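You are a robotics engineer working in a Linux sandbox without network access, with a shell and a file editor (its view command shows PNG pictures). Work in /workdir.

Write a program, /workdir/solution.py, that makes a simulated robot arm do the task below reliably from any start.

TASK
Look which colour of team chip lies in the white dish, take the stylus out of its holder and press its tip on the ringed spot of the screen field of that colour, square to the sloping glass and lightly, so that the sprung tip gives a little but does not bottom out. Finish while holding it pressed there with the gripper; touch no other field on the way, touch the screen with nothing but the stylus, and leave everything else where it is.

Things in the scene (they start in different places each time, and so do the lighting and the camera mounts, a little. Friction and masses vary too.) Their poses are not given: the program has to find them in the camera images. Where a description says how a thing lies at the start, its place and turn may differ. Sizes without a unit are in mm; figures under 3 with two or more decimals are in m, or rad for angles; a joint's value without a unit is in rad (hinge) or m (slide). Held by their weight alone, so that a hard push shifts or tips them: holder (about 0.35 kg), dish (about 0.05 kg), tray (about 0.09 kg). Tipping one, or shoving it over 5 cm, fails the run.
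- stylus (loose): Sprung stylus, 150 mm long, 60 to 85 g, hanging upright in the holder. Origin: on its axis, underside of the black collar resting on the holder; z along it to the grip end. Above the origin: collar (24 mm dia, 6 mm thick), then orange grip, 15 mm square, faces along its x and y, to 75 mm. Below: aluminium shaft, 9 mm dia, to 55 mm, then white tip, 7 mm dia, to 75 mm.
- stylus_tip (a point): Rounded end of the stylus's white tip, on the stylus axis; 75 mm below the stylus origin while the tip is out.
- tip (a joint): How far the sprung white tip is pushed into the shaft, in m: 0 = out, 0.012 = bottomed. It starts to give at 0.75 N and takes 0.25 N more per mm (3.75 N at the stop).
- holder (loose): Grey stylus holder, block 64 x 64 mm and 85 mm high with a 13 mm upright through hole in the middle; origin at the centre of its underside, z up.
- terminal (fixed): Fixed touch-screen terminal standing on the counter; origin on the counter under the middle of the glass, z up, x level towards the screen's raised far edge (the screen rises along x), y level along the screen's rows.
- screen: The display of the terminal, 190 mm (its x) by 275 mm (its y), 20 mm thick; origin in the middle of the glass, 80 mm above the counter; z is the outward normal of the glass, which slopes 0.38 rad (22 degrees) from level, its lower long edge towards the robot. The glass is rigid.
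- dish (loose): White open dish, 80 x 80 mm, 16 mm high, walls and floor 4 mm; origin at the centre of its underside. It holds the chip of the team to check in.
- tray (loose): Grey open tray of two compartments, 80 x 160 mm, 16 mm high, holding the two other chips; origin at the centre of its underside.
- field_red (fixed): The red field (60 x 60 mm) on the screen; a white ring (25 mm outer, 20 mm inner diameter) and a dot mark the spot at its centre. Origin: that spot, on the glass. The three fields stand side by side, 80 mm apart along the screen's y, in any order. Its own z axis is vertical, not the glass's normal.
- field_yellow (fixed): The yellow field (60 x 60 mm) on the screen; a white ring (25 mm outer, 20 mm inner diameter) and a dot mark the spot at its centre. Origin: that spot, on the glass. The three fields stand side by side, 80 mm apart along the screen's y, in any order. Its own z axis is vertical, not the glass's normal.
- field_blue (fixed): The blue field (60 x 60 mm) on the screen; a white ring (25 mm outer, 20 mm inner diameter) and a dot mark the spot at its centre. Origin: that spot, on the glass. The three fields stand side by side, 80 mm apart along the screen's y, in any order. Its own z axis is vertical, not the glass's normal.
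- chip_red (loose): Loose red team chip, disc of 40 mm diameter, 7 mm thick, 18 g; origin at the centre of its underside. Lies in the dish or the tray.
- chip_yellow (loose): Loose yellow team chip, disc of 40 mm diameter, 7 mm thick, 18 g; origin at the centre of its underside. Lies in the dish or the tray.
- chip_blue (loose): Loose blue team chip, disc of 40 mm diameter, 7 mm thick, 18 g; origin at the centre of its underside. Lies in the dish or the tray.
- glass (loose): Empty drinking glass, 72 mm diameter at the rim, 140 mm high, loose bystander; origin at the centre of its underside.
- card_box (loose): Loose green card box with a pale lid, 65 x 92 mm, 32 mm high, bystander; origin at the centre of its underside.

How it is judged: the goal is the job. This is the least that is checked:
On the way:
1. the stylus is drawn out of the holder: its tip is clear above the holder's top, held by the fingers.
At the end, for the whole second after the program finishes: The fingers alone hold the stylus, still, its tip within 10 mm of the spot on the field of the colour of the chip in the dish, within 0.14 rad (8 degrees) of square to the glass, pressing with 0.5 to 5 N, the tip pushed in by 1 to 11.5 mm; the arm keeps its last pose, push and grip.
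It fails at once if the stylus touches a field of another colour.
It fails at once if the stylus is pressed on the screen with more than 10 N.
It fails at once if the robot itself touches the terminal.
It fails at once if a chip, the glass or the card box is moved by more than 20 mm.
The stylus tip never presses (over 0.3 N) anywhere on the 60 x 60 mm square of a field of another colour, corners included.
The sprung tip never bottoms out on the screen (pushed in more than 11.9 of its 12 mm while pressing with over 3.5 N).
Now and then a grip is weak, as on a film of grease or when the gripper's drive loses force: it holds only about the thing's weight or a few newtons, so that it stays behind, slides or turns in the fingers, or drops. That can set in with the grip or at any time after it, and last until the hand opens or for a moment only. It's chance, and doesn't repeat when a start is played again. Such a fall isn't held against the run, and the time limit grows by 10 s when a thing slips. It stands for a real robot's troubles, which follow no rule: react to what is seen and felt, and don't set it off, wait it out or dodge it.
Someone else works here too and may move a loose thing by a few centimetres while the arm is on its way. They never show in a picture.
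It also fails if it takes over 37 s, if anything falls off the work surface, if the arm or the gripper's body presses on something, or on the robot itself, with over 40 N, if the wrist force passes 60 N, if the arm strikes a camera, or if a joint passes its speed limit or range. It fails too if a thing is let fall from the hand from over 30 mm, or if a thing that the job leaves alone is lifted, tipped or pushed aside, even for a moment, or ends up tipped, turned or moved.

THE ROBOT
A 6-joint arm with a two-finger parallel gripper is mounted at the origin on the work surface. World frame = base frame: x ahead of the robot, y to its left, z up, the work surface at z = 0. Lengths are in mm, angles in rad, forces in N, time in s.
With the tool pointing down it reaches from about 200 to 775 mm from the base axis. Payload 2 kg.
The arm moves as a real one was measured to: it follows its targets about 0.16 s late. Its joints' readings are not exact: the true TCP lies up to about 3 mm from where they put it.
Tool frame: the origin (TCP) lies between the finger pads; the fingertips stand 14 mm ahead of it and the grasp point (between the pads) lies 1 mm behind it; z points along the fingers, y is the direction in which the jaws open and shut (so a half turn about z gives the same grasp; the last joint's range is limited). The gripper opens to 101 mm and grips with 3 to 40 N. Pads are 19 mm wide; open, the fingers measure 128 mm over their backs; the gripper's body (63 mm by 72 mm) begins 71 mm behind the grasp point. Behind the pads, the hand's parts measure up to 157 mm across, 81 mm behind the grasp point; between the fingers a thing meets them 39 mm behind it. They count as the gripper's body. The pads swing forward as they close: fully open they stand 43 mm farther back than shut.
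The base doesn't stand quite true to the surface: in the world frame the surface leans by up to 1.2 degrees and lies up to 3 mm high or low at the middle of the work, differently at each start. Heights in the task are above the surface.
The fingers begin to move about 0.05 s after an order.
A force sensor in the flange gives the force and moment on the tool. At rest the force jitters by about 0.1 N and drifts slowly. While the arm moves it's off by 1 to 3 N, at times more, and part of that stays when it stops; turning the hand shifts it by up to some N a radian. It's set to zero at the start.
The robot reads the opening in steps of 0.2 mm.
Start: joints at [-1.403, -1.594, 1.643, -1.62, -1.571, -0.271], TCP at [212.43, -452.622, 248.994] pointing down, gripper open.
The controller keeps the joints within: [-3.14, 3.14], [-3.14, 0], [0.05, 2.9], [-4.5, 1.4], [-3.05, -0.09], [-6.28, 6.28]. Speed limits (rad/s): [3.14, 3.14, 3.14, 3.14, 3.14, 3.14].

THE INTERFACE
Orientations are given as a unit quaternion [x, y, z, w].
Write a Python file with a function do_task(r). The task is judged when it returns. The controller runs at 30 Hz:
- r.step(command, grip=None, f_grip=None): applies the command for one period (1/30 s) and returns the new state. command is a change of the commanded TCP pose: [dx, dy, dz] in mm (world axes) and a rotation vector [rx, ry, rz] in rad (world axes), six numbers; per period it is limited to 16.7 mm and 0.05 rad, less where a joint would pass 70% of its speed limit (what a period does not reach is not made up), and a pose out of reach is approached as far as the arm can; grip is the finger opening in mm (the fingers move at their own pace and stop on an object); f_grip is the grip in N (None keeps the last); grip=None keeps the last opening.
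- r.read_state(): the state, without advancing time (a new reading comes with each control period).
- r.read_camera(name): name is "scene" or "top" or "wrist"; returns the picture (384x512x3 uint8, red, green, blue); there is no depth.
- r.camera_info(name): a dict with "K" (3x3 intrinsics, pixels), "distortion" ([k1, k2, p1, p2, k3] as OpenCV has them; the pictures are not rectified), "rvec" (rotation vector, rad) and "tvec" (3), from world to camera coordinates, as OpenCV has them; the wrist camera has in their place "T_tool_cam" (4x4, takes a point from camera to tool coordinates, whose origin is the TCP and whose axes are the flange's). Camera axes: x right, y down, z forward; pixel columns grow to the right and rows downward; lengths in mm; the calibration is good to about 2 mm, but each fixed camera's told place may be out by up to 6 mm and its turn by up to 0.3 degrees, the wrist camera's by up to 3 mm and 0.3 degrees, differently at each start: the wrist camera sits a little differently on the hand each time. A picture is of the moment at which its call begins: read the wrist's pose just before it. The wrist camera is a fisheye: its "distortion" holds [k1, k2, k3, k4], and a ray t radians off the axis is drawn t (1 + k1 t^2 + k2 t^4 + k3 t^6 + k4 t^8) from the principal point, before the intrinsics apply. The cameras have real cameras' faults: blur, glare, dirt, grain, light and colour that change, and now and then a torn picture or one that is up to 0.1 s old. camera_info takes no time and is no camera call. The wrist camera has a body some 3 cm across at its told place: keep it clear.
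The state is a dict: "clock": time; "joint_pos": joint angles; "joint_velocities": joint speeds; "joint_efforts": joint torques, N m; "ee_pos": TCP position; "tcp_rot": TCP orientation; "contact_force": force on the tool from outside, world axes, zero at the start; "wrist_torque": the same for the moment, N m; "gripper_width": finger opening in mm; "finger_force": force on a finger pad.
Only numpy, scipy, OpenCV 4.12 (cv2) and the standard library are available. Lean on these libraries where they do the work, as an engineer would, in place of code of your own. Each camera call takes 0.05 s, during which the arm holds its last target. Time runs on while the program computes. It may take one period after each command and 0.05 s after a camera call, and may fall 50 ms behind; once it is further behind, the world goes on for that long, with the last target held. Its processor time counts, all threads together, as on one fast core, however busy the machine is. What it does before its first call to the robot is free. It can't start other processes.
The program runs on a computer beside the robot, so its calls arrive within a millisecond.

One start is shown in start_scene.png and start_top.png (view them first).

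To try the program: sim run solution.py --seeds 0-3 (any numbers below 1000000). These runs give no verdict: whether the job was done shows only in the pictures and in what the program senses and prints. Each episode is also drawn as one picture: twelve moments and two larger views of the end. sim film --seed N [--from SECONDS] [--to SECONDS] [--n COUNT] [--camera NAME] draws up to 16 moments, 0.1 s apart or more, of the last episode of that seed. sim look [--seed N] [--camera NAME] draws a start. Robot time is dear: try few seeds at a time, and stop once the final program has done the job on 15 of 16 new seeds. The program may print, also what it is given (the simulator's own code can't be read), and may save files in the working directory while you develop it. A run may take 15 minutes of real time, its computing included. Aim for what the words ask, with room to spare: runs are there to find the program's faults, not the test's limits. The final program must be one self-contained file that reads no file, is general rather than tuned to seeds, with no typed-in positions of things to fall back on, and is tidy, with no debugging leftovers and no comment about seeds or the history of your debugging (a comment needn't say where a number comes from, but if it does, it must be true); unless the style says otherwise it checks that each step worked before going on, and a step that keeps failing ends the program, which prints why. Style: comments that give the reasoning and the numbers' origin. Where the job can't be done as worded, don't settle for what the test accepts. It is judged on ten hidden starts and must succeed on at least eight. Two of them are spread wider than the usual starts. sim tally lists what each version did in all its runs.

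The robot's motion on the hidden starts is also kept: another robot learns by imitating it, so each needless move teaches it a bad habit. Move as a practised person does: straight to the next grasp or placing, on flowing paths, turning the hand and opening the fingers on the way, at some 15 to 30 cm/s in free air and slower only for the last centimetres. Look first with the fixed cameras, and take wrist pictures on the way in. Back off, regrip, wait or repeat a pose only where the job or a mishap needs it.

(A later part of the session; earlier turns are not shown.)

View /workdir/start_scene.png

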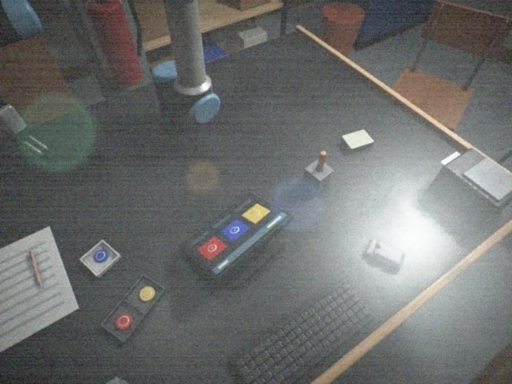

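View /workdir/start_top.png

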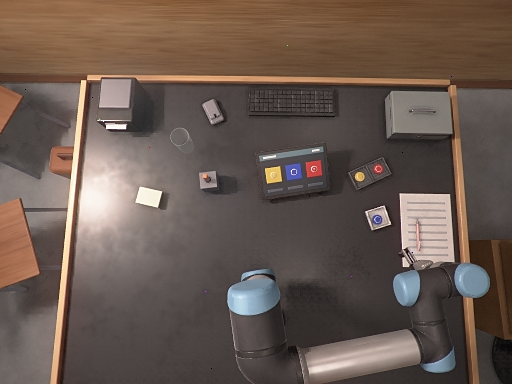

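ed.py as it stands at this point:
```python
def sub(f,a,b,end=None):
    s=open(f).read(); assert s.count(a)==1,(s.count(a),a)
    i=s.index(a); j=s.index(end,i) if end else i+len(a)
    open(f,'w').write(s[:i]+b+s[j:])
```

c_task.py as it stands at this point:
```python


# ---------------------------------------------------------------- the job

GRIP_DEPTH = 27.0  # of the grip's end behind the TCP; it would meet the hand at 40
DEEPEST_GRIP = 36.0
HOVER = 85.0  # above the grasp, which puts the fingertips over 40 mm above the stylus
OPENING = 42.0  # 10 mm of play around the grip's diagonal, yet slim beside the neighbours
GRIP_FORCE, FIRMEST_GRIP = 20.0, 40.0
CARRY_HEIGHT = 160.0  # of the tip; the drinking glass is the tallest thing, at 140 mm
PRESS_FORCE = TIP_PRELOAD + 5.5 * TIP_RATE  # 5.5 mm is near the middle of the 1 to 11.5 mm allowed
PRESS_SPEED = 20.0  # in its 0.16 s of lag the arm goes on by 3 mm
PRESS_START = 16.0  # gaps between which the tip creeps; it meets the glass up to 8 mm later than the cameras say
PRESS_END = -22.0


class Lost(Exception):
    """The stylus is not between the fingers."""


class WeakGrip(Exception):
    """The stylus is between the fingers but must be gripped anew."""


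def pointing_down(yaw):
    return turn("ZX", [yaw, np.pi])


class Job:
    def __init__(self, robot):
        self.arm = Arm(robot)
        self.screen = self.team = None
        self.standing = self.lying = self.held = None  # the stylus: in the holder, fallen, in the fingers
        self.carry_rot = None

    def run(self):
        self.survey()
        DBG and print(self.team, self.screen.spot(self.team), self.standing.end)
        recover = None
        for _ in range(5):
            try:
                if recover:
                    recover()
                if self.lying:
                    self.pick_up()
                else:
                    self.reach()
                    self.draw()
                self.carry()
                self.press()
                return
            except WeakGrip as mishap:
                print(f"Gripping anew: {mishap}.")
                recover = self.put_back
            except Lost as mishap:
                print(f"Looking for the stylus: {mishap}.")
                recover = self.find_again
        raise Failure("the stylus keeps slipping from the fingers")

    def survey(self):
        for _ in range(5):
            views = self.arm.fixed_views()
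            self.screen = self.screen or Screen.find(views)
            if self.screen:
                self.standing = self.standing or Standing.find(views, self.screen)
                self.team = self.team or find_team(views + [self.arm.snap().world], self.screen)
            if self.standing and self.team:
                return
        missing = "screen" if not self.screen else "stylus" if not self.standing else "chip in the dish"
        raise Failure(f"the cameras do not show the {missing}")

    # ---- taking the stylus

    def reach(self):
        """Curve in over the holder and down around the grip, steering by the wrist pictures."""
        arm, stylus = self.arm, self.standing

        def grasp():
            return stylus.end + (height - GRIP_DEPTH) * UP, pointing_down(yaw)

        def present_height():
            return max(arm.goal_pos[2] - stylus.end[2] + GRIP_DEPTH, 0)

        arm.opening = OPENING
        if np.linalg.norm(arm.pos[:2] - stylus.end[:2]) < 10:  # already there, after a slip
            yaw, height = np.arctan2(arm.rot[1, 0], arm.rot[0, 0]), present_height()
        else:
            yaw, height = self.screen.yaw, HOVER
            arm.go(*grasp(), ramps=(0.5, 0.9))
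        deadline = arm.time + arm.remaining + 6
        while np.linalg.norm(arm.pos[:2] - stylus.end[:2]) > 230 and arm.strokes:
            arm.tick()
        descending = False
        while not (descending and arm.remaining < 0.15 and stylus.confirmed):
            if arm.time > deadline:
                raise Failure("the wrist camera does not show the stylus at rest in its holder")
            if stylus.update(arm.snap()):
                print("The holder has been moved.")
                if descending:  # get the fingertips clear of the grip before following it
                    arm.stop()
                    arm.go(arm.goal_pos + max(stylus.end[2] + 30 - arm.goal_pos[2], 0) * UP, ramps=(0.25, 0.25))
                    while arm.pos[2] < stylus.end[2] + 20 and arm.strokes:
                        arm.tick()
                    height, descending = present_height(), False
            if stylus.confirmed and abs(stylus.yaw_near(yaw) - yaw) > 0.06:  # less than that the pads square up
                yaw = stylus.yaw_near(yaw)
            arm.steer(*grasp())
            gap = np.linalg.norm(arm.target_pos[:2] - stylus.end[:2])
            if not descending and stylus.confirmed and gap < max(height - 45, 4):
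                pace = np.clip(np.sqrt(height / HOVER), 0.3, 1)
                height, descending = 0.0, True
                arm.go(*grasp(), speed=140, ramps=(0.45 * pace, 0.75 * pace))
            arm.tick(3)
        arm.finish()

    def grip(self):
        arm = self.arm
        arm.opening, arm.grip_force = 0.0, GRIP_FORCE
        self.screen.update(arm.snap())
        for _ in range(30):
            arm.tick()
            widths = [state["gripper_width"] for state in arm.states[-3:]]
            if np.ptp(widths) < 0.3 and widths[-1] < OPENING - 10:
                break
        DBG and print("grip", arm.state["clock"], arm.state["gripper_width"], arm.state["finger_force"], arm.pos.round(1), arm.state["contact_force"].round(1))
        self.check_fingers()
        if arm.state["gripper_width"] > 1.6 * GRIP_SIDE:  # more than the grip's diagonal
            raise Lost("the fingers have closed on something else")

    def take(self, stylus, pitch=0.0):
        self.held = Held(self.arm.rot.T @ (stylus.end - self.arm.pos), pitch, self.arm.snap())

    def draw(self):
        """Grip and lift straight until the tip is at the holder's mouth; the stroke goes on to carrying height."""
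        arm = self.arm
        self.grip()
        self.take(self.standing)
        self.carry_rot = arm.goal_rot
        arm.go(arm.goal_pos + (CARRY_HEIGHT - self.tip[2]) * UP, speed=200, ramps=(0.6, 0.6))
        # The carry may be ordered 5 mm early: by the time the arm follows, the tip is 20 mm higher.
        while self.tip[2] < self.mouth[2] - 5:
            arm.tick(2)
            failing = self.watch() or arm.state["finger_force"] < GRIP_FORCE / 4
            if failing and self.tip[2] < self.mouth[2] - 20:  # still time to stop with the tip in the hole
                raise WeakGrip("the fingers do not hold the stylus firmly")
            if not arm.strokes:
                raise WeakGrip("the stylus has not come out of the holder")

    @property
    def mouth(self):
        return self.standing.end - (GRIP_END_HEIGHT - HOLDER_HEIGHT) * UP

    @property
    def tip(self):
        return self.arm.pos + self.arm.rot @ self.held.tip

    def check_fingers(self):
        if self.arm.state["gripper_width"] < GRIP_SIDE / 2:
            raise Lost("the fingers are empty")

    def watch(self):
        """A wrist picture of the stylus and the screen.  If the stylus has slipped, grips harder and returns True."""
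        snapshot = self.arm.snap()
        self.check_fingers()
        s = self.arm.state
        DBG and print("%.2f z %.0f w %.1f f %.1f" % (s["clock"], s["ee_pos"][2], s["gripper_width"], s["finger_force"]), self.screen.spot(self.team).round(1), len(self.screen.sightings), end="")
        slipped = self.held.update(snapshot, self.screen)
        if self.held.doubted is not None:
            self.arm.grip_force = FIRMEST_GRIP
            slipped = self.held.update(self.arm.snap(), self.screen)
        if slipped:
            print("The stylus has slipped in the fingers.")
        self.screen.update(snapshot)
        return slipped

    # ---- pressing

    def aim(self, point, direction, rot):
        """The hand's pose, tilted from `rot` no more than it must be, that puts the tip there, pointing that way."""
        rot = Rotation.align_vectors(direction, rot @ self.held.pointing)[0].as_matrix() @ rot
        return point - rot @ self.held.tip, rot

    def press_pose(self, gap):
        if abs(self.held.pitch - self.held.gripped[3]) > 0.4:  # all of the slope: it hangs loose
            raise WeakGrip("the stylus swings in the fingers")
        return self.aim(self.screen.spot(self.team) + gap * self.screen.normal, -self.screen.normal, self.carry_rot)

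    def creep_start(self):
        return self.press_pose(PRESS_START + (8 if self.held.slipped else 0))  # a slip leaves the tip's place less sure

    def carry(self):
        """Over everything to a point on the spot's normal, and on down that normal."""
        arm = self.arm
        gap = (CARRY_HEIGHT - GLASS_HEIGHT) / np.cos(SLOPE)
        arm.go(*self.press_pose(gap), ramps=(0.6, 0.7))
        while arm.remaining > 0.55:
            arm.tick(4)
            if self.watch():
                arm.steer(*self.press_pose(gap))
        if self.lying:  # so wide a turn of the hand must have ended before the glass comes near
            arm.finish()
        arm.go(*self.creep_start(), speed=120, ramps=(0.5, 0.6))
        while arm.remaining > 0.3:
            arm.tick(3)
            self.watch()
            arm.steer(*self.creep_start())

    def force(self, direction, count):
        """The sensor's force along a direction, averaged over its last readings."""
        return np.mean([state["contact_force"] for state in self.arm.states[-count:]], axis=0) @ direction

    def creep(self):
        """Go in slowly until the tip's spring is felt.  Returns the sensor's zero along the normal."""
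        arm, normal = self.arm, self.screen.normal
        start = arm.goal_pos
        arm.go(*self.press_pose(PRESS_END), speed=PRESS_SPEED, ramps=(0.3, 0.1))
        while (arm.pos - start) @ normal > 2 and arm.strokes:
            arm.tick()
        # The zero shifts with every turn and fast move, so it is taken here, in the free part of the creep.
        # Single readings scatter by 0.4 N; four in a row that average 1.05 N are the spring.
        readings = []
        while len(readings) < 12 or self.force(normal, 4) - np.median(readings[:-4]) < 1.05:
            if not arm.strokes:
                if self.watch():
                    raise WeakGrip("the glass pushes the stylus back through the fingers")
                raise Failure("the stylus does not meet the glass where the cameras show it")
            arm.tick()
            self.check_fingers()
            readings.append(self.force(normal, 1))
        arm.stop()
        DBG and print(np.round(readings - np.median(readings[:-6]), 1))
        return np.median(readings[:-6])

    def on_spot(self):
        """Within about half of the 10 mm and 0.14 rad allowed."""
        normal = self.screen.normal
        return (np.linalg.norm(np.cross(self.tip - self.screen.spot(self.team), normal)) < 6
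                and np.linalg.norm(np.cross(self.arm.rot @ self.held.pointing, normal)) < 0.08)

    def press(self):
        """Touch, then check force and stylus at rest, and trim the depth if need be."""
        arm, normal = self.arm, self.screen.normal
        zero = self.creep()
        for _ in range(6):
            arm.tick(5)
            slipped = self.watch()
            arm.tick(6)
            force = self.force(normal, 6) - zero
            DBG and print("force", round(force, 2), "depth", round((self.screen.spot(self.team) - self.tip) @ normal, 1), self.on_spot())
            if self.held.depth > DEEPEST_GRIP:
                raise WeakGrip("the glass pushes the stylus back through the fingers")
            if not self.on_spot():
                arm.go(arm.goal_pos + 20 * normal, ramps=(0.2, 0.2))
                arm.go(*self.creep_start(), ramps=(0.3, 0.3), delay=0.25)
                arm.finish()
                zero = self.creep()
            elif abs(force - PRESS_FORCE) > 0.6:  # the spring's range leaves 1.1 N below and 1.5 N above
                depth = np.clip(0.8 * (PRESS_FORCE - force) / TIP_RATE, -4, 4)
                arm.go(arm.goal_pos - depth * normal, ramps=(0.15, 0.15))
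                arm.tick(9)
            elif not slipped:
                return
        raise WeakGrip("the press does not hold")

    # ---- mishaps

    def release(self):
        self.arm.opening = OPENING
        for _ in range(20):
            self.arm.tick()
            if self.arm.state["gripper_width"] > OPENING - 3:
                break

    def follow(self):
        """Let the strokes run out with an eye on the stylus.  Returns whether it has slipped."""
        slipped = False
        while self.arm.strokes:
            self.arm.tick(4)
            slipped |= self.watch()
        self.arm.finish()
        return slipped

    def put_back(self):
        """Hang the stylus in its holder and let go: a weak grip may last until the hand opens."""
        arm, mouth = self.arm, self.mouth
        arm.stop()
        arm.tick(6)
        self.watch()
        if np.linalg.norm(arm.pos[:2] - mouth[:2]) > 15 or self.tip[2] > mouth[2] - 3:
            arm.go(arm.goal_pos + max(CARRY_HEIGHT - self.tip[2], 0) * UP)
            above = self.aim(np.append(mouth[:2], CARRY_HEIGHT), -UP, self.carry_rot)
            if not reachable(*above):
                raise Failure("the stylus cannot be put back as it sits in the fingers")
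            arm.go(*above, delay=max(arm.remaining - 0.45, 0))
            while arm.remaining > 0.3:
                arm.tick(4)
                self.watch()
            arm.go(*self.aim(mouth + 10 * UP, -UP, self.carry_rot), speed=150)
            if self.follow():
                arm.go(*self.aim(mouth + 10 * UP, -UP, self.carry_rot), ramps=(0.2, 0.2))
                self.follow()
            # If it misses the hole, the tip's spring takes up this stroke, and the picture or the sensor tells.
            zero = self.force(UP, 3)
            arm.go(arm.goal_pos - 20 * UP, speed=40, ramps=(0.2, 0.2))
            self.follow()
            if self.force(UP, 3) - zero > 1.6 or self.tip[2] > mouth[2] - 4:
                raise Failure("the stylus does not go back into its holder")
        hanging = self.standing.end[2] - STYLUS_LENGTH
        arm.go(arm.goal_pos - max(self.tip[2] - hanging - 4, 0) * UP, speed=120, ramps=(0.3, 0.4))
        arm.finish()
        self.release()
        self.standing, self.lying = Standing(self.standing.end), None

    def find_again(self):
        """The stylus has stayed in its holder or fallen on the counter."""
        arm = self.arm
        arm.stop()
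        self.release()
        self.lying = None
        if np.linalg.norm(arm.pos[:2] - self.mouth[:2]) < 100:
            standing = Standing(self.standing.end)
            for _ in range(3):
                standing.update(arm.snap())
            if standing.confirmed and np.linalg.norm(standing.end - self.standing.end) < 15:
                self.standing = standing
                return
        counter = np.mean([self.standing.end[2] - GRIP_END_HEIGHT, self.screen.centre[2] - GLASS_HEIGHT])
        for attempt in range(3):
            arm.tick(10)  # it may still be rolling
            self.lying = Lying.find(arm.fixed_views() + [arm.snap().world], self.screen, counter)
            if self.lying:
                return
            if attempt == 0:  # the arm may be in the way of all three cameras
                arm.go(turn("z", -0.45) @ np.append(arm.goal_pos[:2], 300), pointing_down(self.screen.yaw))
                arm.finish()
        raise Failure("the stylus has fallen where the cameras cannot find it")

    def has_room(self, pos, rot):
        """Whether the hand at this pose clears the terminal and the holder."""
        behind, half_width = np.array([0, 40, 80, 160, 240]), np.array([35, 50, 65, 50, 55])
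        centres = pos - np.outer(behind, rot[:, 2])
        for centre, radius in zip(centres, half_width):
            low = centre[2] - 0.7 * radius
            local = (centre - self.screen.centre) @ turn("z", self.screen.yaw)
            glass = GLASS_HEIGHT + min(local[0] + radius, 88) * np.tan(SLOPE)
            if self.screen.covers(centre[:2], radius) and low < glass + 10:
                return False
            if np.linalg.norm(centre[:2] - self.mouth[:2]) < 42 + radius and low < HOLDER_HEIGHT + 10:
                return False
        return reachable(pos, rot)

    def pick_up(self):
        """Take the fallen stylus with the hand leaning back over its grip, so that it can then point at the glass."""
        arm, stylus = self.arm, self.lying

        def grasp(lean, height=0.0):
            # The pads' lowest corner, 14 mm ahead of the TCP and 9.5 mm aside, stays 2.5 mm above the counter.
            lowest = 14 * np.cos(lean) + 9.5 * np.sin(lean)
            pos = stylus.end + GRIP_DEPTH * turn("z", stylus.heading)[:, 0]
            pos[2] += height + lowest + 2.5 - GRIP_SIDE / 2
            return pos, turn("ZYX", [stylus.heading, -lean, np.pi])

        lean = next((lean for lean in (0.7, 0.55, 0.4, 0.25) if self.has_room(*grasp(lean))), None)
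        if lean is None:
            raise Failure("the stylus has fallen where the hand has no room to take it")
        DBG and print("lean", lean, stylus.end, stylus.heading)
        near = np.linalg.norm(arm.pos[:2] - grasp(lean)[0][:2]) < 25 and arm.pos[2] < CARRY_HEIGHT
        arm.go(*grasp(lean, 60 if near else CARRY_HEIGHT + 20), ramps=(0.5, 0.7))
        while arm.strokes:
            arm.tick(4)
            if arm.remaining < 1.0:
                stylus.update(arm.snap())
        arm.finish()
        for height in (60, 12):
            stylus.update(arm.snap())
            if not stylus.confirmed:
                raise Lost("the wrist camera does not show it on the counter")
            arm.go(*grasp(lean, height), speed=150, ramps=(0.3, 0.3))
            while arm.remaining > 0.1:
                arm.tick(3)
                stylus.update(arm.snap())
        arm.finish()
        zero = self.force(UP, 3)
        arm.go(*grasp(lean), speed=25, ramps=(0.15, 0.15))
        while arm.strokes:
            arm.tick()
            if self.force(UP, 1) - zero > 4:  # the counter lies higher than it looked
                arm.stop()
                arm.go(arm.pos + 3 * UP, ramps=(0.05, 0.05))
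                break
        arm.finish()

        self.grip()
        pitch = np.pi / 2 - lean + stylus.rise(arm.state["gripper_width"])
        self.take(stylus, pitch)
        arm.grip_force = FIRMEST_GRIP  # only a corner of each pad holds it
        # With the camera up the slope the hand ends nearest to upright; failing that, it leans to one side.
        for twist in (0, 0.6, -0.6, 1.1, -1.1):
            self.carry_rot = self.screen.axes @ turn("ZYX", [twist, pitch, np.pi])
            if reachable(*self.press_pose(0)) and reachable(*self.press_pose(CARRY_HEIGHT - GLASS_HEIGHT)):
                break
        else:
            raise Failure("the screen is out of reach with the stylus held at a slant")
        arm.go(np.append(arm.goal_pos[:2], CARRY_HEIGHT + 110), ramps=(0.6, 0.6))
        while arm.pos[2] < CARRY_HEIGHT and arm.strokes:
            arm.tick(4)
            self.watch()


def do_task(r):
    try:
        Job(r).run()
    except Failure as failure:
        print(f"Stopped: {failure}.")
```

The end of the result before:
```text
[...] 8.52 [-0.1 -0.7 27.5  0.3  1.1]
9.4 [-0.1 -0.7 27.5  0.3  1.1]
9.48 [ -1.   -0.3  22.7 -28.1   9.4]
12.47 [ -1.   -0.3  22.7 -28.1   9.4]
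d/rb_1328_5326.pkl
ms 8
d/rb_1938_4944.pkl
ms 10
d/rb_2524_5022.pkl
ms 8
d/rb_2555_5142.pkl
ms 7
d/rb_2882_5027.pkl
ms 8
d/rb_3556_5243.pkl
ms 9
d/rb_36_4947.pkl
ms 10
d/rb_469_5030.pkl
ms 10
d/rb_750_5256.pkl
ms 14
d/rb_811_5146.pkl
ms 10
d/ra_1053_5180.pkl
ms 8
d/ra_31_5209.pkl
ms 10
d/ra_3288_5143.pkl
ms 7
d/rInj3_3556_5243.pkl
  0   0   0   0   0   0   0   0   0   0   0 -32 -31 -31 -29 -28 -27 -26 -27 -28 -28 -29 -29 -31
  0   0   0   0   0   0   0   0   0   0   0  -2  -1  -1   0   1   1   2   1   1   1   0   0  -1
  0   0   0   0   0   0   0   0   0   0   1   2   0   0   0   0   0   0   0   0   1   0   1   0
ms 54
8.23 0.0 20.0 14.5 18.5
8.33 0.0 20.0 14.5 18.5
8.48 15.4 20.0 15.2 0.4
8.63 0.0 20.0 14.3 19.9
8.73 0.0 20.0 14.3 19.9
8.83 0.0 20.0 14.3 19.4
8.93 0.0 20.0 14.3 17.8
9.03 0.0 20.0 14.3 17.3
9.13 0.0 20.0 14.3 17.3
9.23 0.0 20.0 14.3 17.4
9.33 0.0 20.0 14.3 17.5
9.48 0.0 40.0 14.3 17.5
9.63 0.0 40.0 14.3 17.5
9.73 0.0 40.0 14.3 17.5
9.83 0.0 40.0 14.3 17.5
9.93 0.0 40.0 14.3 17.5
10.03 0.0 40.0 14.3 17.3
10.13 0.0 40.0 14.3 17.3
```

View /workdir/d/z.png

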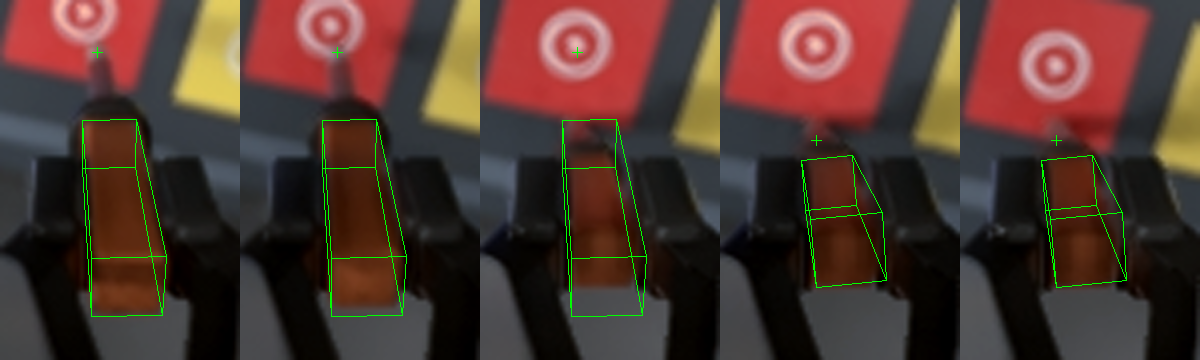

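```bash
cd /workdir; cat > e10.py <<'E'
from ed import sub
C='c_task.py'
sub(C,'''            if not self.on_spot():
''','''            if not self.on_spot():  # it has turned in the fingers: come in again, from where the tip shows
                arm.go(arm.goal_pos + 30 * normal, ramps=(0.2, 0.2))
                arm.tick(8)
                self.carry()
''','                zero = self.creep()\n            elif abs')
sub(C,'''            elif not slipped:
''','''            elif not slipped:
                print(f"Pressing the {self.team} field with {force:.1f} N.")
''')
E
python3 e10.py; cat > fin.sh <<'E'
cat a_vision.py b_motion.py c_task.py | grep -v "DBG and" | grep -v "^        s = self.arm.state$" > solution.py
E
sh fin.sh; awk 'length>120{print FILENAME": "FNR}' solution.py; cat solution.py
```

```text
solution.py: 270
solution.py: 759
"""Press the stylus on the screen field whose colour matches the chip in the dish.

The fixed cameras give the team and a first fix on the stylus and the screen.  Wrist pictures
taken on the way refine both and watch the stylus in the fingers, and the force sensor sets the
depth of the press.  Lengths are in mm, angles in rad, forces in N and times in s.
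"""
import itertools
from collections import namedtuple

import cv2
import numpy as np
from scipy.optimize import least_squares
from scipy.spatial.transform import Rotation

cv2.setNumThreads(1)  # processor time counts for all threads together

# From the task description.
SLOPE = 0.38
GLASS_HEIGHT = 80.0
FIELD_PITCH, FIELD_SIZE = 80.0, 60.0
HOLDER_HEIGHT = 85.0
GRIP_SIDE, GRIP_LENGTH = 15.0, 69.0
STYLUS_LENGTH = 150.0
GRIP_END_HEIGHT = HOLDER_HEIGHT + 75.0
TIP_PRELOAD, TIP_RATE = 0.75, 0.25
CHIP_TOP = 11.0  # 4 mm floor and 7 mm chip
PERIOD, CAMERA_TIME = 1 / 30, 0.05
COLOURS = ("red", "yellow", "blue")

UP = np.array([0.0, 0.0, 1.0])


class Failure(Exception):
    """A step that cannot be made to work."""


def turn(axis, angle):
    return Rotation.from_euler(axis, angle).as_matrix()


def wrap(angle, period):
    return (angle + period / 2) % period - period / 2


def unit(vector):
    return vector / np.linalg.norm(vector, axis=-1, keepdims=True)


# ---------------------------------------------------------------- pictures

class View:
    """A picture with the lens and the pose (world to camera) of the camera that took it."""

    def __init__(self, image, info, R, t, fisheye):
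        self.image, self.R, self.t, self.fisheye = image, R, t, fisheye
        self.K, self.distortion = np.asarray(info["K"]), np.asarray(info["distortion"])
        self.centre = -R.T @ t

    @classmethod
    def fixed(cls, image, info):
        return cls(image, info, Rotation.from_rotvec(info["rvec"]).as_matrix(), np.asarray(info["tvec"]), False)

    @classmethod
    def wrist(cls, image, info, pos=np.zeros(3), rot=np.eye(3)):
        """Without a pose of the hand, the view's world is the tool frame."""
        mount = np.asarray(info["T_tool_cam"])
        R = (rot @ mount[:3, :3]).T
        return cls(image, info, R, -R @ (pos + rot @ mount[:3, 3]), True)

    def project(self, points):
        local = points.reshape(-1, 1, 3) @ self.R.T + self.t
        local[..., 2] = np.maximum(local[..., 2], 1.0)
        project = cv2.fisheye.projectPoints if self.fisheye else cv2.projectPoints
        pixels = project(local, np.zeros(3), np.zeros(3), self.K, self.distortion)[0]
        return pixels.reshape(points.shape[:-1] + (2,))

    def rectify(self, origin, down, right, shape):
        """The picture on a plane: pixel (i, j) shows the point origin + i down + j right."""
        step = 6  # the mapping is smooth, so it is worked out on a coarse grid only
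        i, j = ((np.arange(n // step + 3) - 0.5) * step - 0.5 for n in shape)
        grid = self.project(origin + i[:, None, None] * down + j[None, :, None] * right)
        grid = cv2.resize(grid.astype(np.float32), None, fx=step, fy=step)
        grid = grid[step:step + shape[0], step:step + shape[1]]
        return cv2.remap(self.image, grid, None, cv2.INTER_LINEAR)


# One picture of the wrist camera: in the world, in the world as of 0.1 s earlier, and in the tool frame.
Snapshot = namedtuple("Snapshot", "world earlier tool")


def balanced(image):
    """Take out the light's tint, going by the grey counter that fills most of every picture."""
    image = image.astype(np.float32)
    pixels = image[::8, ::8].reshape(-1, 3)
    pixels = pixels[(pixels.min(1) > 15) & (pixels.max(1) < 235)]
    if len(pixels) < 20:
        return image
    gain = np.median(pixels.mean(1, keepdims=True) / pixels, axis=0).astype(np.float32)
    brightest = cv2.max(cv2.max(image[..., 0], image[..., 1]), image[..., 2])
    unburnt = np.clip((255 - brightest) / 25, 0, 1)  # a burnt-out pixel has lost its tint already
    return image * cv2.merge([1 + unburnt * (g - 1) for g in gain])


# Hue and its tolerance in degrees.
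HUES = {"red": (-2, 22), "orange": (24, 22), "yellow": (54, 24), "blue": (228, 30)}


def paint(image, colour):
    """How strongly each pixel shows the colour, in grey levels of chroma."""
    hue, saturation, value = cv2.split(cv2.cvtColor(cv2.GaussianBlur(image, (0, 0), 0.8), cv2.COLOR_RGB2HSV))
    middle, tolerance = HUES[colour]
    if colour == "orange":  # once its red is burnt out, it turns yellow
        hue = np.where((value > 248) & (hue > 35) & (hue < 65), np.float32(35), hue)
    off = np.abs(hue - middle % 360)
    off = np.minimum(off, 360 - off) / tolerance
    return saturation * value * np.maximum(1 - off * off, 0)


CELL = 3.0  # about a pixel of the fixed cameras


class Plan:
    """A level grid of cells on which the cameras' pictures can be compared."""

    def __init__(self, low, high):
        self.shape = tuple(((np.array(high) - low) / CELL).astype(int))
        self.xy = low + CELL * np.stack(np.indices(self.shape), -1)

    def picture(self, view, height):
        return view.rectify(np.append(self.xy[0, 0], height), *(CELL * np.eye(3)[:2]), self.shape)

    def peaks(self, score, count):
        score = cv2.GaussianBlur(score.astype(np.float32), (0, 0), 1.5)
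        for _ in range(count):
            i, j = np.unravel_index(score.argmax(), score.shape)
            yield self.xy[i, j], float(score[i, j])
            cv2.circle(score, (int(j), int(i)), int(45 / CELL), 0, -1)


COUNTER = Plan((60, -690), (810, 690))  # what lies ahead of the robot within its reach


def disc(radius):
    n = int(radius / CELL)
    return (np.hypot(*np.mgrid[-n:n + 1, -n:n + 1]) * CELL <= radius).astype(np.uint8)


def blob(image, radius, inner, outer):
    """By how much a disc exceeds the ring around it; flares and tints cancel out."""
    ring = disc(outer)
    core, hole = (np.pad(d, (len(ring) - len(d)) // 2) for d in (disc(radius), disc(inner)))
    ring = ring - hole
    return np.maximum(cv2.filter2D(image, -1, core / core.sum() - ring / ring.sum()), 0)


def spread(score):
    """Allow for the 10 mm or so by which cameras disagree, without flattening the peaks."""
    return 0.8 * cv2.dilate(score, disc(10)) + 0.2 * score


Sighting = namedtuple("Sighting", "point weights drift")


def sighting(snapshot, point):
    """The ray on which the wrist camera saw a point: `weights` turns a miss into standard deviations.

    Pictures are up to 0.1 s old, most of them about 0.01 s.  That shifts the ray along the hand's
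    motion by a part of `drift`, but not across it.
    """
    now, earlier = snapshot.world, snapshot.earlier
    drift = earlier.R.T @ (now.R @ point + now.t - earlier.t) - point
    ray = point - now.centre
    sideways = unit(np.cross(ray, drift + 1e-6))
    forwards = unit(np.cross(sideways, ray))
    sigma = 0.004 * np.linalg.norm(ray) + 0.03 * np.linalg.norm(drift)
    weights = np.array([sideways / sigma, forwards / np.hypot(sigma, 0.2 * drift @ forwards)])
    return Sighting(point + 0.1 * drift, weights, np.linalg.norm(drift))


def misses(sightings, points):
    """By how many standard deviations the rays pass the points."""
    seen, weights, _ = map(np.array, zip(*sightings))
    return np.einsum("nij,nj->ni", weights, points - seen).ravel()


# ---------------------------------------------------------------- the screen and the team

class Screen:
    """Pose of the glass (x, y, z, yaw) and the place of each colour in the row of fields."""

    def __init__(self, pose, slots):
        self.first_fix, self.slots = pose, slots
        self.sightings, self.sighted_slots = [], []
        self._place(pose)

    def _place(self, pose):
        self.pose, self.centre, self.yaw = pose, pose[:3], pose[3]
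        self.axes = turn("ZY", [self.yaw, -SLOPE])
        self.normal = self.axes[:, 2]

    @classmethod
    def find(cls, views):
        """Three coloured patches in a row, 80 mm apart, on which the fixed cameras agree."""
        pictures = [COUNTER.picture(view, GLASS_HEIGHT) for view in views]
        candidates = [list(COUNTER.peaks(sum(np.sqrt(blob(paint(p, colour), 27, 42, 54)) for p in pictures), 4))
                      for colour in COLOURS]
        best, best_score = None, 0
        for trio in itertools.product(*candidates):
            points = np.array([xy for xy, _ in trio])
            order = np.argsort(points[:, 1])  # the screen faces the robot, so its row runs to the left
            a, b, c = points[order]
            error = np.hypot(np.linalg.norm(c - a) - 2 * FIELD_PITCH, np.linalg.norm(a + c - 2 * b))
            score = sum(strength for _, strength in trio) - 0.3 * error
            if error < 35 and score > best_score:
                pose = np.array([*points.mean(0), GLASS_HEIGHT, np.arctan2(a[0] - c[0], c[1] - a[1])])
                best, best_score = cls(pose, {COLOURS[k]: slot - 1 for slot, k in enumerate(order)}), score
        return best

    def spot(self, colour):
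        return self.centre + self.slots[colour] * FIELD_PITCH * self.axes[:, 1]

    def covers(self, xy, margin=0.0):
        """Whether points of the counter lie under the 190 x 275 mm display."""
        local = np.abs((xy - self.centre[:2]) @ turn("z", self.yaw)[:2, :2])
        return (local[..., 0] < 95 * np.cos(SLOPE) + margin) & (local[..., 1] < 137.5 + margin)

    def _field_centre(self, view, colour):
        """Midway between a field's edges, or None where glare or the hand hides one of them."""
        half = 54  # cut out at 1 mm a pixel, 24 mm beyond the edges
        size = int(FIELD_SIZE) + 3  # bloom makes a bright field look up to 10 mm wider
        ex, ey = self.axes[:, 0], self.axes[:, 1]
        pixel = view.project(self.spot(colour))
        if not np.all((pixel > 25) & (pixel < np.array(view.image.shape[1::-1]) - 25)):
            return None
        corner = self.spot(colour) - half * (ex + ey)
        field = paint(view.rectify(corner, ex, ey, (2 * half + 1,) * 2), colour)
        middle = []
        for image in (field, field.T):
            profile = np.percentile(image[:, half - 24:half + 25], 65, axis=1)  # sees past the ring and the stylus
            slope = np.gradient(cv2.GaussianBlur(profile[None], (0, 0), 1.5)[0])
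            first = int(np.argmax(np.maximum(slope[:-size], 0) * np.maximum(-slope[size:], 0)))
            edges = []
            for at, sign in ((first, 1), (first + size, -1)):
                near = np.arange(max(at - 7, 0), min(at + 8, len(slope)))
                rise = np.maximum(sign * slope[near], 0)
                if rise.sum() < max(12, 0.3 * profile.max()):
                    return None
                edges.append(np.average(near, weights=rise ** 2))
            if abs(edges[1] - edges[0] - size) > 7:
                return None
            middle.append(np.mean(edges))
        return corner + middle[0] * ex + middle[1] * ey

    def update(self, snapshot):
        """Refit the pose to all wrist pictures so far: glare hides different fields from different places."""
        count = len(self.sightings)
        for colour, slot in self.slots.items():
            centre = self._field_centre(snapshot.world, colour)
            if centre is not None:
                self.sightings.append(sighting(snapshot, centre))
                self.sighted_slots.append(slot)
        if len(self.sightings) == count:
            return

        def residuals(pose):
            row = FIELD_PITCH * np.array([-np.sin(pose[3]), np.cos(pose[3]), 0])
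            return np.append(misses(self.sightings, pose[:3] + np.outer(self.sighted_slots, row)),
                             (pose - self.first_fix) / (7, 7, 5, 0.04))

        self._place(least_squares(residuals, self.pose, loss="cauchy", f_scale=1.5, x_scale=(1, 1, 1, 0.01), max_nfev=8).x)


def find_team(views, screen):
    """The colour of the chip that has white around it, while the other two share the grey tray."""
    pictures = [COUNTER.picture(view, CHIP_TOP) for view in views]
    free = ~screen.covers(COUNTER.xy)
    places, whiteness = [], []
    for colour in COLOURS:
        scores = [blob(paint(picture, colour), 18, 27, 39) for picture in pictures]
        (xy, _), = COUNTER.peaks(sum(np.sqrt(spread(score)) for score in scores) * free, 1)
        near = np.abs(COUNTER.xy - xy).max(-1) < 50
        cells = COUNTER.xy[near]
        levels = []
        for picture, score in zip(pictures, scores):
            chip = cells[np.argmax(score[near] * (np.linalg.norm(cells - xy, axis=1) < 14))]
            distance = np.linalg.norm(cells - chip, axis=1)
            levels.append(np.median(picture[near][(distance > 23) & (distance < 34)].min(-1)))
        places.append(xy)
        whiteness.append(np.mean(levels))
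    # Two chips in the tray's 80 mm compartments lie 45 to 120 mm apart.  That also holds when glare
    # has bleached the third chip away.
    for k in range(3):
        a, b = (j for j in range(3) if j != k)
        paired = 45 < np.linalg.norm(places[a] - places[b]) < 120
        if paired and whiteness[k] > max(whiteness[a], whiteness[b]) + 15:
            return COLOURS[k]
    return None


# ---------------------------------------------------------------- the stylus

# The orange grip as a box, from the middle of its free end; the stylus's z axis points out of that end.
GRIP_CORNERS = np.array([[x * GRIP_SIDE / 2, y * GRIP_SIDE / 2, z] for z in (0, -GRIP_LENGTH)
                         for x, y in ((1, 1), (-1, 1), (-1, -1), (1, -1))])
GRIP_FACES = np.array([[0, 1, 2, 3], [1, 0, 4, 5], [2, 1, 5, 6], [3, 2, 6, 7], [0, 3, 7, 4], [7, 6, 5, 4]])


def fit_grip(view, pose, starts, spreads, expected=None):
    """Fit a blurred drawing of the grip to the picture's red minus blue, in which grey things vanish.

    pose(q) gives the grip's end and axes.  The fit sets out from the best of the starts, and spreads
    says how far each parameter may stray.  Given an `expected` q, the red and yellow of fields and chips
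    behind the grip are blanked too.  Returns q and the share of the picture that the drawing explains.
    """
    starts, spreads = np.array(starts, float), np.array(spreads, float)

    def corners(q):
        end, axes = pose(q)
        return view.project(end + GRIP_CORNERS @ axes.T).astype(np.float32)

    def outline(poses, margin):
        hull = cv2.convexHull(np.vstack([corners(q) for q in poses]).round().astype(np.int32))
        mask = cv2.fillConvexPoly(np.zeros(view.image.shape[:2], np.uint8), hull, 1)
        return cv2.polylines(mask, [hull], True, 1, 2 * margin + 1)

    v, u = np.nonzero(outline(starts, 5))
    seen = (view.image[v, u, 0] - view.image[v, u, 2]).astype(float)
    if len(seen) < 100:
        return starts[0], 0.0
    if expected is not None:
        hue = wrap(cv2.cvtColor(view.image[v, u][None], cv2.COLOR_RGB2HSV)[0, :, 0], 360)
        burnt_grip = outline([expected], 0)[v, u] * (view.image[v, u, 0] > 235) * (hue > 10)  # looks yellow
< truncated lines 335-857 >
...ise Failure("the wrist camera does not show the stylus at rest in its holder")
            if stylus.update(arm.snap()):
                print("The holder has been moved.")
                if descending:  # get the fingertips clear of the grip before following it
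                    arm.stop()
                    arm.go(arm.goal_pos + max(stylus.end[2] + 30 - arm.goal_pos[2], 0) * UP, ramps=(0.25, 0.25))
                    while arm.pos[2] < stylus.end[2] + 20 and arm.strokes:
                        arm.tick()
                    height, descending = present_height(), False
            if stylus.confirmed and abs(stylus.yaw_near(yaw) - yaw) > 0.06:  # less than that the pads square up
                yaw = stylus.yaw_near(yaw)
            arm.steer(*grasp())
            gap = np.linalg.norm(arm.target_pos[:2] - stylus.end[:2])
            if not descending and stylus.confirmed and gap < max(height - 45, 4):
                pace = np.clip(np.sqrt(height / HOVER), 0.3, 1)
                height, descending = 0.0, True
                arm.go(*grasp(), speed=140, ramps=(0.45 * pace, 0.75 * pace))
            arm.tick(3)
        arm.finish()

    def grip(self):
        arm = self.arm
        arm.opening, arm.grip_force = 0.0, GRIP_FORCE
        self.screen.update(arm.snap())
        for _ in range(30):
            arm.tick()
            widths = [state["gripper_width"] for state in arm.states[-3:]]
            if np.ptp(widths) < 0.3 and widths[-1] < OPENING - 10:
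                break
        self.check_fingers()
        if arm.state["gripper_width"] > 1.6 * GRIP_SIDE:  # more than the grip's diagonal
            raise Lost("the fingers have closed on something else")

    def take(self, stylus, pitch=0.0):
        self.held = Held(self.arm.rot.T @ (stylus.end - self.arm.pos), pitch, self.arm.snap())

    def draw(self):
        """Grip and lift straight until the tip is at the holder's mouth; the stroke goes on to carrying height."""
        arm = self.arm
        self.grip()
        self.take(self.standing)
        self.carry_rot = arm.goal_rot
        arm.go(arm.goal_pos + (CARRY_HEIGHT - self.tip[2]) * UP, speed=200, ramps=(0.6, 0.6))
        # The carry may be ordered 5 mm early: by the time the arm follows, the tip is 20 mm higher.
        while self.tip[2] < self.mouth[2] - 5:
            arm.tick(2)
            failing = self.watch() or arm.state["finger_force"] < GRIP_FORCE / 4
            if failing and self.tip[2] < self.mouth[2] - 20:  # still time to stop with the tip in the hole
                raise WeakGrip("the fingers do not hold the stylus firmly")
            if not arm.strokes:
                raise WeakGrip("the stylus has not come out of the holder")

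    @property
    def mouth(self):
        return self.standing.end - (GRIP_END_HEIGHT - HOLDER_HEIGHT) * UP

    @property
    def tip(self):
        return self.arm.pos + self.arm.rot @ self.held.tip

    def check_fingers(self):
        if self.arm.state["gripper_width"] < GRIP_SIDE / 2:
            raise Lost("the fingers are empty")

    def watch(self):
        """A wrist picture of the stylus and the screen.  If the stylus has slipped, grips harder and returns True."""
        snapshot = self.arm.snap()
        self.check_fingers()
        slipped = self.held.update(snapshot, self.screen)
        if self.held.doubted is not None:
            self.arm.grip_force = FIRMEST_GRIP
            slipped = self.held.update(self.arm.snap(), self.screen)
        if slipped:
            print("The stylus has slipped in the fingers.")
        self.screen.update(snapshot)
        return slipped

    # ---- pressing

    def aim(self, point, direction, rot):
        """The hand's pose, tilted from `rot` no more than it must be, that puts the tip there, pointing that way."""
        rot = Rotation.align_vectors(direction, rot @ self.held.pointing)[0].as_matrix() @ rot
        return point - rot @ self.held.tip, rot

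    def press_pose(self, gap):
        if abs(self.held.pitch - self.held.gripped[3]) > 0.4:  # all of the slope: it hangs loose
            raise WeakGrip("the stylus swings in the fingers")
        return self.aim(self.screen.spot(self.team) + gap * self.screen.normal, -self.screen.normal, self.carry_rot)

    def creep_start(self):
        return self.press_pose(PRESS_START + (8 if self.held.slipped else 0))  # a slip leaves the tip's place less sure

    def carry(self):
        """Over everything to a point on the spot's normal, and on down that normal."""
        arm = self.arm
        gap = (CARRY_HEIGHT - GLASS_HEIGHT) / np.cos(SLOPE)
        arm.go(*self.press_pose(gap), ramps=(0.6, 0.7))
        while arm.remaining > 0.55:
            arm.tick(4)
            if self.watch():
                arm.steer(*self.press_pose(gap))
        if self.lying:  # so wide a turn of the hand must have ended before the glass comes near
            arm.finish()
        arm.go(*self.creep_start(), speed=120, ramps=(0.5, 0.6))
        while arm.remaining > 0.3:
            arm.tick(3)
            self.watch()
            arm.steer(*self.creep_start())

    def force(self, direction, count):
        """The sensor's force along a direction, averaged over its last readings."""
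        return np.mean([state["contact_force"] for state in self.arm.states[-count:]], axis=0) @ direction

    def creep(self):
        """Go in slowly until the tip's spring is felt.  Returns the sensor's zero along the normal."""
        arm, normal = self.arm, self.screen.normal
        start = arm.goal_pos
        arm.go(*self.press_pose(PRESS_END), speed=PRESS_SPEED, ramps=(0.3, 0.1))
        while (arm.pos - start) @ normal > 2 and arm.strokes:
            arm.tick()
        # The zero shifts with every turn and fast move, so it is taken here, in the free part of the creep.
        # Single readings scatter by 0.4 N; four in a row that average 1.05 N are the spring.
        readings = []
        while len(readings) < 12 or self.force(normal, 4) - np.median(readings[:-4]) < 1.05:
            if not arm.strokes:
                if self.watch():
                    raise WeakGrip("the glass pushes the stylus back through the fingers")
                raise Failure("the stylus does not meet the glass where the cameras show it")
            arm.tick()
            self.check_fingers()
            readings.append(self.force(normal, 1))
        arm.stop()
        return np.median(readings[:-6])

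    def on_spot(self):
        """Within about half of the 10 mm and 0.14 rad allowed."""
        normal = self.screen.normal
        return (np.linalg.norm(np.cross(self.tip - self.screen.spot(self.team), normal)) < 6
                and np.linalg.norm(np.cross(self.arm.rot @ self.held.pointing, normal)) < 0.08)

    def press(self):
        """Touch, then check force and stylus at rest, and trim the depth if need be."""
        arm, normal = self.arm, self.screen.normal
        zero = self.creep()
        for _ in range(6):
            arm.tick(5)
            slipped = self.watch()
            arm.tick(6)
            force = self.force(normal, 6) - zero
            if self.held.depth > DEEPEST_GRIP:
                raise WeakGrip("the glass pushes the stylus back through the fingers")
            if not self.on_spot():  # it has turned in the fingers: come in again, from where the tip shows
                arm.go(arm.goal_pos + 30 * normal, ramps=(0.2, 0.2))
                arm.tick(8)
                self.carry()
                zero = self.creep()
            elif abs(force - PRESS_FORCE) > 0.6:  # the spring's range leaves 1.1 N below and 1.5 N above
                depth = np.clip(0.8 * (PRESS_FORCE - force) / TIP_RATE, -4, 4)
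                arm.go(arm.goal_pos - depth * normal, ramps=(0.15, 0.15))
                arm.tick(9)
            elif not slipped:
                print(f"Pressing the {self.team} field with {force:.1f} N.")
                return
        raise WeakGrip("the press does not hold")

    # ---- mishaps

    def release(self):
        self.arm.opening = OPENING
        for _ in range(20):
            self.arm.tick()
            if self.arm.state["gripper_width"] > OPENING - 3:
                break

    def follow(self):
        """Let the strokes run out with an eye on the stylus.  Returns whether it has slipped."""
        slipped = False
        while self.arm.strokes:
            self.arm.tick(4)
            slipped |= self.watch()
        self.arm.finish()
        return slipped

    def put_back(self):
        """Hang the stylus in its holder and let go: a weak grip may last until the hand opens."""
        arm, mouth = self.arm, self.mouth
        arm.stop()
        arm.tick(6)
        self.watch()
        if np.linalg.norm(arm.pos[:2] - mouth[:2]) > 15 or self.tip[2] > mouth[2] - 3:
            arm.go(arm.goal_pos + max(CARRY_HEIGHT - self.tip[2], 0) * UP)
            above = self.aim(np.append(mouth[:2], CARRY_HEIGHT), -UP, self.carry_rot)
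            if not reachable(*above):
                raise Failure("the stylus cannot be put back as it sits in the fingers")
            arm.go(*above, delay=max(arm.remaining - 0.45, 0))
            while arm.remaining > 0.3:
                arm.tick(4)
                self.watch()
            arm.go(*self.aim(mouth + 10 * UP, -UP, self.carry_rot), speed=150)
            if self.follow():
                arm.go(*self.aim(mouth + 10 * UP, -UP, self.carry_rot), ramps=(0.2, 0.2))
                self.follow()
            # If it misses the hole, the tip's spring takes up this stroke, and the picture or the sensor tells.
            zero = self.force(UP, 3)
            arm.go(arm.goal_pos - 20 * UP, speed=40, ramps=(0.2, 0.2))
            self.follow()
            if self.force(UP, 3) - zero > 1.6 or self.tip[2] > mouth[2] - 4:
                raise Failure("the stylus does not go back into its holder")
        hanging = self.standing.end[2] - STYLUS_LENGTH
        arm.go(arm.goal_pos - max(self.tip[2] - hanging - 4, 0) * UP, speed=120, ramps=(0.3, 0.4))
        arm.finish()
        self.release()
        self.standing, self.lying = Standing(self.standing.end), None

    def find_again(self):
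        """The stylus has stayed in its holder or fallen on the counter."""
        arm = self.arm
        arm.stop()
        self.release()
        self.lying = None
        if np.linalg.norm(arm.pos[:2] - self.mouth[:2]) < 100:
            standing = Standing(self.standing.end)
            for _ in range(3):
                standing.update(arm.snap())
            if standing.confirmed and np.linalg.norm(standing.end - self.standing.end) < 15:
                self.standing = standing
                return
        counter = np.mean([self.standing.end[2] - GRIP_END_HEIGHT, self.screen.centre[2] - GLASS_HEIGHT])
        for attempt in range(3):
            arm.tick(10)  # it may still be rolling
            self.lying = Lying.find(arm.fixed_views() + [arm.snap().world], self.screen, counter)
            if self.lying:
                return
            if attempt == 0:  # the arm may be in the way of all three cameras
                arm.go(turn("z", -0.45) @ np.append(arm.goal_pos[:2], 300), pointing_down(self.screen.yaw))
                arm.finish()
        raise Failure("the stylus has fallen where the cameras cannot find it")

    def has_room(self, pos, rot):
        """Whether the hand at this pose clears the terminal and the holder."""
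        behind, half_width = np.array([0, 40, 80, 160, 240]), np.array([35, 50, 65, 50, 55])
        centres = pos - np.outer(behind, rot[:, 2])
        for centre, radius in zip(centres, half_width):
            low = centre[2] - 0.7 * radius
            local = (centre - self.screen.centre) @ turn("z", self.screen.yaw)
            glass = GLASS_HEIGHT + min(local[0] + radius, 88) * np.tan(SLOPE)
            if self.screen.covers(centre[:2], radius) and low < glass + 10:
                return False
            if np.linalg.norm(centre[:2] - self.mouth[:2]) < 42 + radius and low < HOLDER_HEIGHT + 10:
                return False
        return reachable(pos, rot)

    def pick_up(self):
        """Take the fallen stylus with the hand leaning back over its grip, so that it can then point at the glass."""
        arm, stylus = self.arm, self.lying

        def grasp(lean, height=0.0):
            # The pads' lowest corner, 14 mm ahead of the TCP and 9.5 mm aside, stays 2.5 mm above the counter.
            lowest = 14 * np.cos(lean) + 9.5 * np.sin(lean)
            pos = stylus.end + GRIP_DEPTH * turn("z", stylus.heading)[:, 0]
            pos[2] += height + lowest + 2.5 - GRIP_SIDE / 2
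            return pos, turn("ZYX", [stylus.heading, -lean, np.pi])

        lean = next((lean for lean in (0.7, 0.55, 0.4, 0.25) if self.has_room(*grasp(lean))), None)
        if lean is None:
            raise Failure("the stylus has fallen where the hand has no room to take it")
        near = np.linalg.norm(arm.pos[:2] - grasp(lean)[0][:2]) < 25 and arm.pos[2] < CARRY_HEIGHT
        arm.go(*grasp(lean, 60 if near else CARRY_HEIGHT + 20), ramps=(0.5, 0.7))
        while arm.strokes:
            arm.tick(4)
            if arm.remaining < 1.0:
                stylus.update(arm.snap())
        arm.finish()
        for height in (60, 12):
            stylus.update(arm.snap())
            if not stylus.confirmed:
                raise Lost("the wrist camera does not show it on the counter")
            arm.go(*grasp(lean, height), speed=150, ramps=(0.3, 0.3))
            while arm.remaining > 0.1:
                arm.tick(3)
                stylus.update(arm.snap())
        arm.finish()
        zero = self.force(UP, 3)
        arm.go(*grasp(lean), speed=25, ramps=(0.15, 0.15))
        while arm.strokes:
            arm.tick()
            if self.force(UP, 1) - zero > 4:  # the counter lies higher than it looked
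                arm.stop()
                arm.go(arm.pos + 3 * UP, ramps=(0.05, 0.05))
                break
        arm.finish()

        self.grip()
        pitch = np.pi / 2 - lean + stylus.rise(arm.state["gripper_width"])
        self.take(stylus, pitch)
        arm.grip_force = FIRMEST_GRIP  # only a corner of each pad holds it
        # With the camera up the slope the hand ends nearest to upright; failing that, it leans to one side.
        for twist in (0, 0.6, -0.6, 1.1, -1.1):
            self.carry_rot = self.screen.axes @ turn("ZYX", [twist, pitch, np.pi])
            if reachable(*self.press_pose(0)) and reachable(*self.press_pose(CARRY_HEIGHT - GLASS_HEIGHT)):
                break
        else:
            raise Failure("the screen is out of reach with the stylus held at a slant")
        arm.go(np.append(arm.goal_pos[:2], CARRY_HEIGHT + 110), ramps=(0.6, 0.6))
        while arm.pos[2] < CARRY_HEIGHT and arm.strokes:
            arm.tick(4)
            self.watch()


def do_task(r):
    try:
        Job(r).run()
    except Failure as failure:
        print(f"Stopped: {failure}.")
```

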